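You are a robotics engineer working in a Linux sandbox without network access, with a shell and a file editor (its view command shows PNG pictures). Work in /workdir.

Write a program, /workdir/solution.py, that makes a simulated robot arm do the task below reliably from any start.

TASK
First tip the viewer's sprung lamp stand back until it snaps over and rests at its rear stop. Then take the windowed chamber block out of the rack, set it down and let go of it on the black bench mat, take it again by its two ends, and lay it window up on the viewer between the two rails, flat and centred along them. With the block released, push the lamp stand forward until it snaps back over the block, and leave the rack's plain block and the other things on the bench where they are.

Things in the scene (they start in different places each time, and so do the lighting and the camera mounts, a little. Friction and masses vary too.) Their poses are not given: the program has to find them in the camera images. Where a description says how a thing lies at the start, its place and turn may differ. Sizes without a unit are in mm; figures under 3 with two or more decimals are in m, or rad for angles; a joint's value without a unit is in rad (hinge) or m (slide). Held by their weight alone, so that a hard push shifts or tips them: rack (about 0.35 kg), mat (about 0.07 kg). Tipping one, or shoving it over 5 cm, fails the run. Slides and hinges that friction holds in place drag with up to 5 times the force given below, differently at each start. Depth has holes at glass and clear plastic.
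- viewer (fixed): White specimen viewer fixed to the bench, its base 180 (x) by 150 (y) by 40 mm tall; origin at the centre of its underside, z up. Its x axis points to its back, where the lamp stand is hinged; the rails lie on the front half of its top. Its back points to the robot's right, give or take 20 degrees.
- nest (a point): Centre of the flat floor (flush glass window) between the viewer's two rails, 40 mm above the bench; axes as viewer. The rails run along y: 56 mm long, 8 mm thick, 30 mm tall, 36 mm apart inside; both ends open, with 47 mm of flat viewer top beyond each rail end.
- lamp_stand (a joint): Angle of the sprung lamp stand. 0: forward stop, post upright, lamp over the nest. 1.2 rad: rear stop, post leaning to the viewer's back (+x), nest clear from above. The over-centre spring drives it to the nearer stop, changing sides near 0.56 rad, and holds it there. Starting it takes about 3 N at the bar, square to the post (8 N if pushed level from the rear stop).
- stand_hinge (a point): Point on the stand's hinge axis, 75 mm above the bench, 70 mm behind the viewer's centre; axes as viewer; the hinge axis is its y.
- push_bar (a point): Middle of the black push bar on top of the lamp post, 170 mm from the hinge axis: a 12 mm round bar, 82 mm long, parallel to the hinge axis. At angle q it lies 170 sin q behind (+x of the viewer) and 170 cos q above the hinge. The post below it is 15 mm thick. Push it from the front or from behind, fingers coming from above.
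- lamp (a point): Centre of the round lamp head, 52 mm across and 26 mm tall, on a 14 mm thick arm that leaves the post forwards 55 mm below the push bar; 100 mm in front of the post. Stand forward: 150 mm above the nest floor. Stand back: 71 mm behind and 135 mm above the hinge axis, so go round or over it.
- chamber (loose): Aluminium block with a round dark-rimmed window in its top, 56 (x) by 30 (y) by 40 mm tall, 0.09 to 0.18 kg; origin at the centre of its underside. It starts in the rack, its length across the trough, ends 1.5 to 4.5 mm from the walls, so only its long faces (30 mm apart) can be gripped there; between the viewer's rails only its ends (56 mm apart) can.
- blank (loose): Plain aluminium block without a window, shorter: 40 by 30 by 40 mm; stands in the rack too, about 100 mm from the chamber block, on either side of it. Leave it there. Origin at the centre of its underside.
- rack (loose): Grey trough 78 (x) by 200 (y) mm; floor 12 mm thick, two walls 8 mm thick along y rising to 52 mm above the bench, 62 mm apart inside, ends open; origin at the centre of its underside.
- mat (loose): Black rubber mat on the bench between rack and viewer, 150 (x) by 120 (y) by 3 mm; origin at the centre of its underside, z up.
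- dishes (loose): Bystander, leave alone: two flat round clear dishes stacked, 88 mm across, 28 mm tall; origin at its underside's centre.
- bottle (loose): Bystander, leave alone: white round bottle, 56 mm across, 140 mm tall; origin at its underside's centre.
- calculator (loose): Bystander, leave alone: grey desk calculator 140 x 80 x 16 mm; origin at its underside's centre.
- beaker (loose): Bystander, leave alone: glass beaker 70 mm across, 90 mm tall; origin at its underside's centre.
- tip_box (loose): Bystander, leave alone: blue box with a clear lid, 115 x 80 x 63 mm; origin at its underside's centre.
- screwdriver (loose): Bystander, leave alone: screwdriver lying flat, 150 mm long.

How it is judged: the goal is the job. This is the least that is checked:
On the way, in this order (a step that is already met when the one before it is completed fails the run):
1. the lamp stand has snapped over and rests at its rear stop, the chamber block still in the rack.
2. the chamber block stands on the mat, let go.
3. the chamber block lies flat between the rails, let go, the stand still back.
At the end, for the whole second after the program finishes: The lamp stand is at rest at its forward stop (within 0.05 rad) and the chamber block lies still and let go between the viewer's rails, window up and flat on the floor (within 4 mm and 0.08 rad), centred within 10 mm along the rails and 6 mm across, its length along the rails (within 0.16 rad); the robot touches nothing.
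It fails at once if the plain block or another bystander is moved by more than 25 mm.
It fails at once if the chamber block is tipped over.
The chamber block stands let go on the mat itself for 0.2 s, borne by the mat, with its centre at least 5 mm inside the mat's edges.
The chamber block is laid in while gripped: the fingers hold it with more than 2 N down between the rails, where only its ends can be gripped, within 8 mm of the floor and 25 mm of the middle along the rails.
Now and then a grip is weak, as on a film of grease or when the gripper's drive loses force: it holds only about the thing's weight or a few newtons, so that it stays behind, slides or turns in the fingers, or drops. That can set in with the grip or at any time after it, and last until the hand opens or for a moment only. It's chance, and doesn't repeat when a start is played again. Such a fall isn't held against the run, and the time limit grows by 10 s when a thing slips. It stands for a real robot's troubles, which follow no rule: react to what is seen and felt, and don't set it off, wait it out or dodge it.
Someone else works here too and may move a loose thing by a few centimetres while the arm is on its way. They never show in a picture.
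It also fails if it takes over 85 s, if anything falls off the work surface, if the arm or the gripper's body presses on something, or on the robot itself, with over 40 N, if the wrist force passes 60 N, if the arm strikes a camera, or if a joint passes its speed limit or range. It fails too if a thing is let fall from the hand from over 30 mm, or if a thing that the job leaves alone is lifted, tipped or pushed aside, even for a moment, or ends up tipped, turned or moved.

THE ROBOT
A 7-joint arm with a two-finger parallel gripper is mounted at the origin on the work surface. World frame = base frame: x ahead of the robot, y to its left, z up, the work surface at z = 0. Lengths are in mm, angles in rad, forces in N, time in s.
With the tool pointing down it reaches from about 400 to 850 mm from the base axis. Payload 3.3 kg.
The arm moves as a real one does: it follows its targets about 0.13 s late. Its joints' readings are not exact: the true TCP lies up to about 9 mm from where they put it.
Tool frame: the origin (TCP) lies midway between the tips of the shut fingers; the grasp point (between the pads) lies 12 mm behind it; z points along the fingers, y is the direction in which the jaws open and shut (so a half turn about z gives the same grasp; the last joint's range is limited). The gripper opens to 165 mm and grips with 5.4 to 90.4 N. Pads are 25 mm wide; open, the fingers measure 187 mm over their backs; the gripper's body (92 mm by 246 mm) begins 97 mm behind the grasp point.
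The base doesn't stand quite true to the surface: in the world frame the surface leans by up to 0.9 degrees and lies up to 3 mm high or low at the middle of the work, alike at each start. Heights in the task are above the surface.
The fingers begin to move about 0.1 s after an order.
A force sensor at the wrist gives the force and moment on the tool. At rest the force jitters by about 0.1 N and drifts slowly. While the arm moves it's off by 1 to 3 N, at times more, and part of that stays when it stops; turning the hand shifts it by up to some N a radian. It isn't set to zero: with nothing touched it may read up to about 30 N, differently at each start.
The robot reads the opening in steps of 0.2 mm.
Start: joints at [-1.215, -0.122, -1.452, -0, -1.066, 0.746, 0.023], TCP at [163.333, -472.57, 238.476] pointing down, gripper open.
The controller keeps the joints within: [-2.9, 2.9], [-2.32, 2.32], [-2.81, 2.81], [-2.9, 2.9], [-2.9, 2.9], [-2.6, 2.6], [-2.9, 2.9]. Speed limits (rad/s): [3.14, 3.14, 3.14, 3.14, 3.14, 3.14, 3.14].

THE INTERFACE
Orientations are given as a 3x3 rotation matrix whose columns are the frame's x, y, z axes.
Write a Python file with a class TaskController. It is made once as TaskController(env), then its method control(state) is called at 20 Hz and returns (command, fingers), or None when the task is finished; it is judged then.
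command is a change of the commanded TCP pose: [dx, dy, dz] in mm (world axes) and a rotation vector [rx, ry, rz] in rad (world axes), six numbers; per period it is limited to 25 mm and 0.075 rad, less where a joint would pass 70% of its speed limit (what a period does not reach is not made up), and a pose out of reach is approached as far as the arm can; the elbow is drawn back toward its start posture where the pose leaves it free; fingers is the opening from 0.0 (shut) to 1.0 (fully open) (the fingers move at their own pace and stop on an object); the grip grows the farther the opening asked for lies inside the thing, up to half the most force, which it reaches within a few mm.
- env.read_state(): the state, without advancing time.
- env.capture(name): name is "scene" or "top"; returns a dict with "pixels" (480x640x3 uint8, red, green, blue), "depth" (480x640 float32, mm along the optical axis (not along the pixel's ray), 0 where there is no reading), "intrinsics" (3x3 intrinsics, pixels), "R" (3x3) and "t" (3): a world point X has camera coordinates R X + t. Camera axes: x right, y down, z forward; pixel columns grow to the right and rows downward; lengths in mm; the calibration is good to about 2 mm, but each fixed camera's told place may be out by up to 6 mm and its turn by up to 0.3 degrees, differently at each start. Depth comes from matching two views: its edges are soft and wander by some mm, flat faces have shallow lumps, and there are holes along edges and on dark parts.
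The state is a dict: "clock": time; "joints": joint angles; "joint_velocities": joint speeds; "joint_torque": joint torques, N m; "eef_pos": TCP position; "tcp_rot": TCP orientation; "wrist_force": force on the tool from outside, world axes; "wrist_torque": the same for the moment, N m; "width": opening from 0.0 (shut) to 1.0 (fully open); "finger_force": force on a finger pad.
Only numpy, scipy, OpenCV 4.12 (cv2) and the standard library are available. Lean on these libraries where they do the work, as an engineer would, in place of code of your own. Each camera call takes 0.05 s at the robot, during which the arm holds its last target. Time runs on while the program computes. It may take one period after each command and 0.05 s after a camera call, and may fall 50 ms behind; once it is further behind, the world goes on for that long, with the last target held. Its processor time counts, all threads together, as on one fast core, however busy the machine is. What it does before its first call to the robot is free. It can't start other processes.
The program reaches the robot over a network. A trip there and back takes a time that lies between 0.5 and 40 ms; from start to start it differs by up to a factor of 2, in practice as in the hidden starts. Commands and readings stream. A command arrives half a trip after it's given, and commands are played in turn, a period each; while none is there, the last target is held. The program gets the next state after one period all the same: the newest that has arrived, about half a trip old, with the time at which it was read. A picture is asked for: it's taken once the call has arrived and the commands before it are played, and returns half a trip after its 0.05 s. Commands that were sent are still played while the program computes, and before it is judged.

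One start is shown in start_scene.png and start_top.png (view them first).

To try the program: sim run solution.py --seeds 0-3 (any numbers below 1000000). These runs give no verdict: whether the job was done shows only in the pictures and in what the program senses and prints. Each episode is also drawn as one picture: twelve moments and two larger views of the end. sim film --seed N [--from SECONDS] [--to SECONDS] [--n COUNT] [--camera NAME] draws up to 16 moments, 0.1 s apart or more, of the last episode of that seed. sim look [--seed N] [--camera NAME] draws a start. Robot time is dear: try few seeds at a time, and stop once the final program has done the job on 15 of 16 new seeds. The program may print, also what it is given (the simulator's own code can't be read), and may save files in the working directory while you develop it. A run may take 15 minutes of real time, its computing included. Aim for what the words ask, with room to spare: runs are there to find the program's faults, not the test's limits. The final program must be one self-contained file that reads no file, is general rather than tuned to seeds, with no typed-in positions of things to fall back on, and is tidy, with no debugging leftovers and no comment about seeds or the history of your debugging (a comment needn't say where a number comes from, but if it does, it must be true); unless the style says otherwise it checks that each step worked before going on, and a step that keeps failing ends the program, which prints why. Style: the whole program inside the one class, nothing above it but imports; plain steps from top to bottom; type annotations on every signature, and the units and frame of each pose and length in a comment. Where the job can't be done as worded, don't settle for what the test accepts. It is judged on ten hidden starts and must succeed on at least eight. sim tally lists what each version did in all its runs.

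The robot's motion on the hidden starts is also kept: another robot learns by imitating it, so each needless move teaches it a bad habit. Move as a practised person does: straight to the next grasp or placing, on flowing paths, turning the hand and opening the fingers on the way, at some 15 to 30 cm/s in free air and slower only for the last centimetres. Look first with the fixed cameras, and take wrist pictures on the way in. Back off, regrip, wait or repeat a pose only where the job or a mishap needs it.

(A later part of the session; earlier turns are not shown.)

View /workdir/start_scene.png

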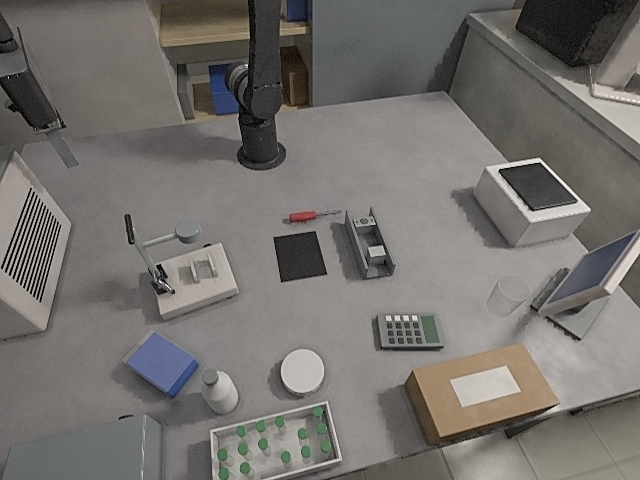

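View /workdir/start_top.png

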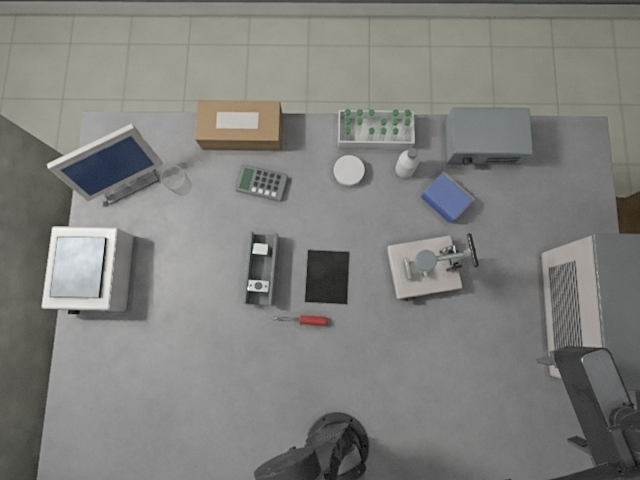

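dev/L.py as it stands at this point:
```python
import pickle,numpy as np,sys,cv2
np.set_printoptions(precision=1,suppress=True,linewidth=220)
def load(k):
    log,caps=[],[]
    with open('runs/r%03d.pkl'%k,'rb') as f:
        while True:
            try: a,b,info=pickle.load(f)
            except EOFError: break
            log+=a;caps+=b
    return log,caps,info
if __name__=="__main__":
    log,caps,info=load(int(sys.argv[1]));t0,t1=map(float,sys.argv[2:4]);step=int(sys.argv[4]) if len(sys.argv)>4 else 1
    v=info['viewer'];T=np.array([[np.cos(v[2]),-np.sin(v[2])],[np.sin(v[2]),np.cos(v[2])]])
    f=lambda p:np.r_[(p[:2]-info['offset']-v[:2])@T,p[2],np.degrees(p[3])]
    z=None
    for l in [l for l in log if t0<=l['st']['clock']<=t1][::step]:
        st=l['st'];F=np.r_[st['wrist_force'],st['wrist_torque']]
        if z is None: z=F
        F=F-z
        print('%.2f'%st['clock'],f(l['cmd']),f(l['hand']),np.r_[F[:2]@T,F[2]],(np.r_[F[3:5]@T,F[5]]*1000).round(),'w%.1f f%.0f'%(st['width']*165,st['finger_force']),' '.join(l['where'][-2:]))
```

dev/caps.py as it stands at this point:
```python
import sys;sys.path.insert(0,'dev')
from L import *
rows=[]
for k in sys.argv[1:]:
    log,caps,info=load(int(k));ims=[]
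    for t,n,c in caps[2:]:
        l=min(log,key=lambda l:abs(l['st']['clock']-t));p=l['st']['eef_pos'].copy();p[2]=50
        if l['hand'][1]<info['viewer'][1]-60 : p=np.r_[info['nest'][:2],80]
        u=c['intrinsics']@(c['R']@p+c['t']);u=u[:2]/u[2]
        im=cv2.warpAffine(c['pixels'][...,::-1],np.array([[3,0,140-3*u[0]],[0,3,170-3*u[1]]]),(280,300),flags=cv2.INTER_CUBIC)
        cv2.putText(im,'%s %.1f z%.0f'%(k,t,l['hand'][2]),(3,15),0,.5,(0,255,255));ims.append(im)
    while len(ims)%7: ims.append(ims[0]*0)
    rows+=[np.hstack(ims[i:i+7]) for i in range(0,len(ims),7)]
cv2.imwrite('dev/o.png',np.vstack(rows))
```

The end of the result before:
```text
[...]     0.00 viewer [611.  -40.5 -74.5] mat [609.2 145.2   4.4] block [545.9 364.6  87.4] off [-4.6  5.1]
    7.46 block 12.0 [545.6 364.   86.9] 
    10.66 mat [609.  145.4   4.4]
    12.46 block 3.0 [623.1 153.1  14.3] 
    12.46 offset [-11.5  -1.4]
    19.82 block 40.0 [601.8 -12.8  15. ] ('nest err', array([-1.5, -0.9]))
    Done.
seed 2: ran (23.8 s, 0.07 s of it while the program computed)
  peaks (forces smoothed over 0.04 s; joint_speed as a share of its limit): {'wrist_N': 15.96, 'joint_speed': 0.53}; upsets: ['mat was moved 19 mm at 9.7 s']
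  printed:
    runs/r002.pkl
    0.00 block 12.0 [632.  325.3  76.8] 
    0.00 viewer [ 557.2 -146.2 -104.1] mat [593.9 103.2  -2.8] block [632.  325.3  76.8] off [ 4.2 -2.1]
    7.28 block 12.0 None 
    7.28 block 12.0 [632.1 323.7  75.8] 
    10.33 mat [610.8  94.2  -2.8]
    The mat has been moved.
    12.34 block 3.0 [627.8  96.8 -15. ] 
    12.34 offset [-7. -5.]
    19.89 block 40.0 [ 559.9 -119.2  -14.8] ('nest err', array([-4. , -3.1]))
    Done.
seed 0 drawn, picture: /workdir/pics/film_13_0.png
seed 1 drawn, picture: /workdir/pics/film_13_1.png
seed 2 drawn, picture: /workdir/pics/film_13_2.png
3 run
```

```bash
cd /workdir; python3 dev/L.py 3 20.4 23.9 | cut -c1-150; python3 dev/L.py 2 20.2 23.9 2| cut -c1-150; python3 dev/caps.py 1 2 3; sim film --seed 0 --from 20.8 --to 23.8 --n 12 --camera scene
```

View /workdir/dev/o.png

```text
20.48 [255.3  -0.  176.3 163.1] [252.3   0.2 206.3 162.8] [0. 0. 0.] [0. 0. 0.] w70.1 f0 _push_stand_forward:301 _follow:512
20.52 [255.8  -0.  166.9 163.1] [253.3  -0.6 199.6 162.8] [0.2 0.3 3.1] [16. 29. -1.] w70.1 f0 _push_stand_forward:301 _follow:512
20.57 [255.9  -0.  158.  163.1] [254.3  -0.6 191.5 162.8] [-0.5  0.1  2.8] [-27.  47.   4.] w70.1 f0 _push_stand_forward:301 _follow:512
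20.62 [256.   -0.  149.7 163.1] [255.4  -0.1 182.3 162.9] [-0.1  0.8  1.4] [20. 33. -4.] w70.1 f0 _push_stand_forward:301 _follow:512
20.68 [256.   -0.  141.5 163.1] [256.    0.  172.8 162.9] [-0.5  0.7  1.1] [ 4. 28. -0.] w70.1 f0 _push_stand_forward:301 _follow:512
20.73 [256.   -0.  133.4 163.1] [256.1  -0.2 163.6 162.9] [-0.3 -0.   0.9] [19. 28. -4.] w70.1 f0 _push_stand_forward:301 _follow:512
20.77 [256.    0.  125.2 163.1] [256.1  -0.3 154.8 162.9] [-0.2 -0.3  1.7] [-19.  63.   0.] w70.1 f0 _push_stand_forward:301 _follow:512
20.82 [256.    0.  117.1 163.1] [256.2  -0.2 146.2 162.9] [-0.3 -0.1  1.7] [ 8. 51. -6.] w70.1 f0 _push_stand_forward:301 _follow:512
20.88 [256.   -0.  109.  163.1] [256.1  -0.1 137.8 162.9] [-0.4  0.5  1.7] [-12.  53.  -3.] w70.1 f0 _push_stand_forward:301 _follow:512
20.93 [255.7  -0.  102.8 163.1] [256.    0.1 129.4 163. ] [-0.1 -0.3  1.2] [-22.  56.  -9.] w70.1 f0 _push_stand_forward:303 _follow:512
20.98 [255.1  -0.   98.6 163.1] [255.7   0.3 121.1 163. ] [-0.3  0.8  1.2] [ 4. 52. -4.] w70.1 f0 _push_stand_forward:303 _follow:512
21.02 [254.2  -0.   96.4 163.1] [255.2   0.3 113.2 163. ] [-0.5 -0.1  1.1] [  5.  40. -10.] w70.1 f0 _push_stand_forward:303 _follow:512
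21.07 [253.    0.   96.2 163.1] [254.6   0.2 106.5 163.1] [-0.6  0.8  0.6] [ 8. 50. -4.] w70.1 f0 _push_stand_forward:303 _follow:512
21.12 [251.5   0.   97.9 163.1] [253.9  -0.  101.5 163.1] [-1.5  0.7  0.7] [ 30. 106.  -5.] w70.1 f0 _push_stand_forward:303 _follow:512
21.18 [249.7  -0.  101.6 163.1] [253.4  -0.3  98.4 163. ] [-0.4  0.2  0.6] [ 2. 55. -5.] w70.1 f0 _push_stand_forward:303 _follow:512
21.23 [248.   -0.  105.4 163.1] [252.8  -0.5  97.1 163. ] [-0.6  0.5  1.3] [-9. 50.  2.] w70.1 f0 _push_stand_forward:303 _follow:512
21.27 [246.2  -0.  109.1 163.1] [252.2  -0.4  97.3 162.9] [-1.1 -0.3  0.7] [-47.  73.   0.] w70.1 f0 _push_stand_forward:303 _follow:512
21.32 [244.4  -0.  112.8 163.1] [251.9   0.4  98.8 162.8] [-0.3  0.3  1.2] [12. 29.  8.] w70.1 f0 _push_stand_forward:303 _follow:512
21.38 [242.4  -0.  117.1 163.1] [250.8   0.3 101.2 162.8] [-0.3  0.5  1. ] [39. 21. -9.] w70.1 f0 _push_stand_forward:304 _follow:512
21.43 [240.1  -0.  122.  163.1] [248.4  -0.8 104.7 162.7] [-1.1  0.4  0.9] [ 8. 45.  4.] w70.1 f0 _push_stand_forward:304 _follow:512
21.48 [237.6  -0.  127.4 163.1] [245.5  -1.9 108.9 162.8] [-1.1 -1.2  2.1] [-131.  119.   -5.] w70.1 f0 _push_stand_forward:304 _follow:512
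21.52 [234.5  -0.  133.4 163.1] [243.4  -1.6 113.5 162.8] [-0.7 -0.5  1.1] [ 3. 54. -1.] w70.1 f0 _push_stand_forward:304 _follow:512
21.57 [231.1   0.  139.8 163.1] [241.2  -1.1 118.7 162.8] [-0.9 -0.   1.2] [27. 36. -6.] w70.1 f0 _push_stand_forward:304 _follow:512
21.62 [227.2  -0.  146.7 163.1] [238.9  -0.7 124.4 162.7] [ 1.4 -0.6 -0.3] [-230. -502. -169.] w70.1 f1 _push_stand_forward:304 _follow:512
21.68 [223.   -0.  153.3 163.1] [237.9   0.4 130.2 162.7] [1.9 0.6 4.2] [ -38. -804.  -44.] w70.1 f3 _push_stand_forward:304 _follow:512
21.73 [218.4  -0.  159.8 163.1] [234.3   0.6 137.  162.8] [ 1.7 -0.8  2.1] [-112. -176.  -16.] w70.1 f0 _push_stand_forward:304 _follow:512
21.77 [213.6   0.  166.  163.1] [228.4   0.8 143.7 162.9] [-1.5  0.5  1.5] [32. 83. -4.] w70.1 f0 _push_stand_forward:304 _follow:512
21.82 [208.5   0.  172.1 163.1] [222.9   0.4 150.5 163.1] [-0.5  0.9  1.5] [ 4. 28.  1.] w70.1 f0 _push_stand_forward:304 _follow:512
21.88 [203.1   0.  177.8 163.1] [217.8   0.3 157.1 163.2] [-0.7  0.4  1.8] [ 2. 91. -0.] w70.1 f0 _push_stand_forward:304 _follow:512
21.93 [197.3   0.  183.3 163.1] [213.6   0.5 163.5 163.2] [-1.   0.4  2.7] [14. 32. 15.] w70.1 f0 _push_stand_forward:304 _follow:512
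21.98 [191.4  -0.  188.5 163.1] [209.    0.5 169.6 163.2] [-0.1 -0.1  2.2] [ 8. 23. -1.] w70.1 f0 _push_stand_forward:304 _follow:512
22.02 [185.2  -0.  193.3 163.1] [204.2   0.4 175.5 163.1] [-0.5 -0.1  2. ] [ 3. 28. -1.] w70.1 f0 _push_stand_forward:304 _follow:512
22.07 [178.7  -0.  197.8 163.1] [199.1   0.2 181.  163. ] [-0.2  0.3  2.2] [-13.  36. -11.] w70.1 f0 _push_stand_forward:304 _follow:512
22.12 [172.   -0.  202.  163.1] [193.8  -0.1 186.3 162.9] [-0.1  0.4  1.9] [ 1. 36. -6.] w70.1 f0 _push_stand_forward:304 _follow:512
22.18 [166.4  -0.  206.6 163.1] [188.3  -0.3 191.2 162.9] [ 0.9 -0.4  1.5] [ -51. -101.   -6.] w70.1 f0 _push_stand_forward:305 _follow:512
22.23 [161.8   0.  211.5 163.1] [181.9  -0.2 195.8 162.8] [-0.4  0.3  1.8] [-11.  33. -19.] w70.1 f0 _push_stand_forward:305 _follow:512
22.27 [158.2  -0.  216.9 163.1] [175.2  -0.1 200.3 162.9] [-0.5 -0.1  1.8] [-16.  43.  -1.] w70.1 f0 _push_stand_forward:305 _follow:512
22.32 [155.9  -0.  222.9 163.1] [168.6   0.1 204.8 162.9] [-1.   0.1  1.2] [-20.  47.   2.] w70.1 f0 _push_stand_forward:305 _follow:512
22.38 [154.7  -0.  229.4 163.1] [162.7   0.5 209.6 163.1] [-3.4  0.6  1.4] [ 47. 254.  -1.] w70.1 f0 _push_stand_forward:305 _follow:512
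22.43 [154.7  -0.  236.6 163.1] [159.    0.4 214.9 163.2] [-1.8  0.3  1.3] [ 18. 140.  -3.] w70.1 f0 _push_stand_forward:305 _follow:512
22.48 [154.7  -0.  243.7 163.1] [156.3   0.3 220.7 163.2] [-1.2  0.1  1. ] [ -4. 110.  -1.] w70.1 f0 _push_stand_forward:305 _follow:512
22.52 [154.7  -0.  249.7 163.1] [154.8   0.3 227.  163.1] [-1.4  0.2  1.3] [  8. 109.  -3.] w70.1 f0 _push_stand_forward:305 _follow:512
22.57 [154.7  -0.  254.4 163.1] [154.2   0.4 233.8 163.1] [-1.2 -0.2  1.6] [12. 78.  9.] w70.1 f0 _push_stand_forward:305 _follow:512
22.62 [154.7  -0.  258.  163.1] [154.3   0.4 241.  163. ] [-0.3 -0.3  1.8] [-13.  72.  -1.] w70.1 f0 _push_stand_forward:305 _follow:512
22.68 [154.7  -0.  260.4 163.1] [154.4   0.5 247.6 163. ] [-0.3  0.   2.2] [-11.  50.   8.] w70.1 f0 _push_stand_forward:305 _follow:512
22.73 [154.7  -0.  261.6 163.1] [154.5   0.6 253.2 163. ] [-0.4 -0.1  2.9] [-8. 54. -3.] w70.1 f0 _push_stand_forward:305 _follow:512
22.77 [154.7  -0.  261.6 163.1] [154.5   0.6 257.3 163. ] [-0.5  0.2  2.5] [-11.  52.  -6.] w70.1 f0 _push_stand_forward:305 _follow:512
22.82 [154.7  -0.  261.6 163.1] [154.4   0.5 260.  163. ] [-1.3  0.1  2.3] [-14.  56.  -8.] w70.1 f0 _push_stand_forward:305 _follow:512
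22.88 [154.7  -0.  261.6 163.1] [154.4   0.4 261.4 163. ] [-1.1  0.1  2.3] [-7. 61.  4.] w70.1 f0 _push_stand_forward:305 _follow:512
22.93 [155.   -0.  263.7 163.1] [154.3   0.3 261.9 163. ] [-0.8  0.1  2.1] [-12.  49.   4.] w70.1 f0 _glide:525 _follow:512
23.02 [156.2  -0.  267.8 163.1] [154.2  -0.  261.7 163. ] [-0.7  0.2  1.5] [12. 54. -0.] w70.1 f0 _glide:525 _follow:512
23.07 [158.9   0.  273.4 163.1] [154.3  -0.2 262.  163. ] [-0.5  0.3  1. ] [ 4. 65. -2.] w70.1 f0 _glide:525 _follow:512
23.12 [163.6   0.  279.9 163.1] [154.7  -0.5 263.6 162.9] [-1.3 -0.   0.7] [ -6. 105.  -4.] w70.1 f0 _glide:525 _follow:512
23.18 [170.5  -0.  286.4 163.1] [155.9  -0.5 266.8 163. ] [-1.7 -0.7  0.1] [-16. 138.  -8.] w70.1 f0 _glide:525 _follow:512
23.23 [179.4  -0.  292.4 163.1] [158.4  -0.4 271.6 163. ] [-2.1 -0.5  0.9] [ -3. 164.  -1.] w70.1 f0 _glide:525 _follow:512
23.27 [189.8   0.  295.1 163.1] [162.6  -0.2 277.5 163. ] [-1.9  0.3  1.2] [ 13. 160.  -0.] w70.1 f0 _glide:525 _follow:512
23.32 [200.9   0.  294.3 163.1] [168.6  -0.3 283.7 163. ] [-2.2  0.3  2.1] [ 21. 170.   1.] w70.1 f0 _glide:525 _follow:512
23.38 [211.6   0.  290.2 163.1] [176.3  -0.5 289.1 163. ] [-2.1 -0.1  3.2] [-38. 164.  -5.] w70.1 f0 _glide:525 _follow:512
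23.43 [221.4   0.  283.3 163.1] [185.7  -0.2 292.5 163. ] [-1.7 -0.   4.1] [-10. 111.  -7.] w70.1 f0 _glide:525 _follow:512
23.48 [229.8  -0.  274.3 163.1] [195.9   0.1 293.2 163. ] [-0.5  0.3  3.7] [ 2. 65. -5.] w70.1 f0 _glide:525 _follow:512
23.52 [236.7   0.  263.8 163.1] [206.3   0.2 290.7 162.9] [-1.3  0.4  3. ] [23. 34.  4.] w70.1 f0 _glide:525 _follow:512
23.57 [242.2  -0.  252.3 163.1] [216.3  -0.2 286.  162.9] [-0.9  0.5  3.2] [-50.  48.  10.] w70.1 f0 _glide:525 _follow:512
23.62 [246.6   0.  240.3 163.1] [226.3  -0.1 279.3 162.8] [-1.   1.   4.1] [14. 39.  7.] w70.1 f0 _glide:525 _follow:512
23.68 [249.8   0.  227.8 163.1] [235.7  -0.2 270.  162.6] [ 1.9 -2.3  3. ] [-106. -160.   -8.] w70.1 f0 _glide:525 _follow:512
23.73 [252.2  -0.  215.1 163.1] [241.6   0.9 258.9 162.5] [-1.9  1.   2.9] [ 98. 183.  -0.] w70.1 f0 _glide:525 _follow:512
23.77 [253.9  -0.  202.3 163.1] [246.4   1.  247.  162.5] [-1.   0.3  2.9] [13. 26. -3.] w70.1 f0 _glide:525 _follow:512
23.82 [254.9   0.  190.2 163.1] [250.2   0.6 234.7 162.5] [-0.3  1.1  2.3] [-25.   1.  -4.] w70.1 f0 _push_stand_forward:301 _follow:512
23.88 [255.6  -0.  178.9 163.1] [253.    0.5 222.2 162.6] [-0.1  0.3  2.2] [-7. 13.  3.] w70.1 f0 _push_stand_forward:301 _follow:512
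20.20 [256.    0.  141.5 165.9] [255.7   0.2 172.3 165.7] [0. 0. 0.] [0. 0. 0.] w70.1 f0 _push_stand_forward:301 _follow:512
20.30 [256.    0.  125.2 165.9] [255.7  -0.  154.  165.7] [ 0.7 -0.1 -0.1] [-30.  27.  -5.] w70.1 f0 _push_stand_forward:301 _follow:512
20.40 [256.   -0.  109.  165.9] [255.6   0.2 137.2 165.8] [0.4 0.4 0. ] [-28.  17. -11.] w70.1 f0 _push_stand_forward:301 _follow:512
20.50 [255.1   0.   98.6 165.9] [255.1   0.5 120.7 165.8] [ 0.2 -0.5 -0.2] [-18.  22. -11.] w70.1 f0 _push_stand_forward:303 _follow:512
20.60 [253.    0.   96.2 165.9] [253.9   0.4 106.2 165.9] [-0.3  0.3 -1.1] [ 0. 52. -6.] w70.1 f0 _push_stand_forward:303 _follow:512
20.70 [249.7   0.  101.6 165.9] [253.6  -0.4  98.2 165.8] [ 0.2  0.  -1.4] [-28.   9. -11.] w70.1 f0 _push_stand_forward:303 _follow:512
20.80 [246.2  -0.  109.1 165.9] [253.   -0.8  97.  165.6] [ 0.4 -0.7 -1. ] [-71.  43.   2.] w70.1 f0 _push_stand_forward:303 _follow:512
20.90 [242.4   0.  117.1 165.9] [250.9   0.3 100.7 165.5] [ 1.6  0.2 -1. ] [ 56. -23.  -4.] w70.1 f0 _push_stand_forward:304 _follow:512
21.00 [237.6  -0.  127.4 165.9] [245.7  -1.2 108.5 165.6] [ 0.6  0.2 -0. ] [5. 9. 0.] w70.1 f0 _push_stand_forward:304 _follow:512
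21.10 [231.1  -0.  139.8 165.9] [242.3  -0.5 118.2 165.4] [ 2.1 -0.7 -2.3] [-181. -480. -118.] w70.1 f1 _push_stand_forward:304 _follow:512
21.20 [223.   -0.  153.3 165.9] [239.3  -0.1 130.1 165.4] [ 6.1 -1.3 -1.5] [ -180. -1256.  -233.] w70.1 f3 _push_stand_forward:304 _follow:512
21.30 [213.6   0.  166.  165.9] [232.7   0.1 143.8 165.4] [ 5.6 -1.5 -0.5] [ -286. -1289.  -235.] w70.1 f3 _push_stand_forward:304 _follow:512
21.40 [203.1  -0.  177.8 165.9] [224.6   0.2 157.5 165.4] [ 6.5 -1.8  0.4] [ -324. -1314.  -236.] w70.1 f3 _push_stand_forward:304 _follow:512
21.50 [191.4   0.  188.5 165.9] [215.1   0.4 170.5 165.4] [ 6.2 -1.5  1.9] [ -354. -1338.  -250.] w70.1 f3 _push_stand_forward:304 _follow:512
21.60 [178.7  -0.  197.8 165.9] [204.5   0.5 182.4 165.4] [ 7.1 -2.7  3.8] [ -380. -1369.  -247.] w70.1 f3 _push_stand_forward:304 _follow:512
21.70 [166.4  -0.  206.6 165.9] [192.6   1.1 193.3 165.4] [ 5.8 -1.2  4. ] [  -18. -1003.  -184.] w70.1 f2 _push_stand_forward:305 _follow:512
21.80 [158.2  -0.  216.9 165.9] [177.9   1.7 202.  165.6] [3.6 0.4 1.2] [ 135. -467.  -91.] w70.1 f1 _push_stand_forward:305 _follow:512
21.90 [154.7  -0.  229.4 165.9] [161.3  -0.2 209.7 166. ] [1.1 0.5 0.1] [-1.  7. -3.] w70.1 f0 _push_stand_forward:305 _follow:512
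22.00 [154.7  -0.  243.7 165.9] [153.6  -0.6 220.1 166.1] [-0.1  0.6 -0.7] [ -3. 110.   3.] w70.1 f0 _push_stand_forward:305 _follow:512
22.10 [154.7  -0.  254.4 165.9] [152.2  -0.  233.3 166. ] [0.5 0.  0.3] [-4. 39. -1.] w70.1 f0 _push_stand_forward:305 _follow:512
22.20 [154.7  -0.  260.4 165.9] [153.    0.4 247.1 165.9] [ 0.7 -0.2  1. ] [-15.  13.  -2.] w70.1 f0 _push_stand_forward:305 _follow:512
22.30 [154.7  -0.  261.6 165.9] [153.3   0.6 257.3 165.9] [ 0.6 -0.1  0.7] [-16.  24.   3.] w70.1 f0 _push_stand_forward:305 _follow:512
22.40 [154.7  -0.  261.6 165.9] [153.8   0.4 262.  165.8] [0.9 0.  1. ] [-21.  19.  -9.] w70.1 f0 _push_stand_forward:305 _follow:512
picture: /workdir/pics/part_0_0.png
```

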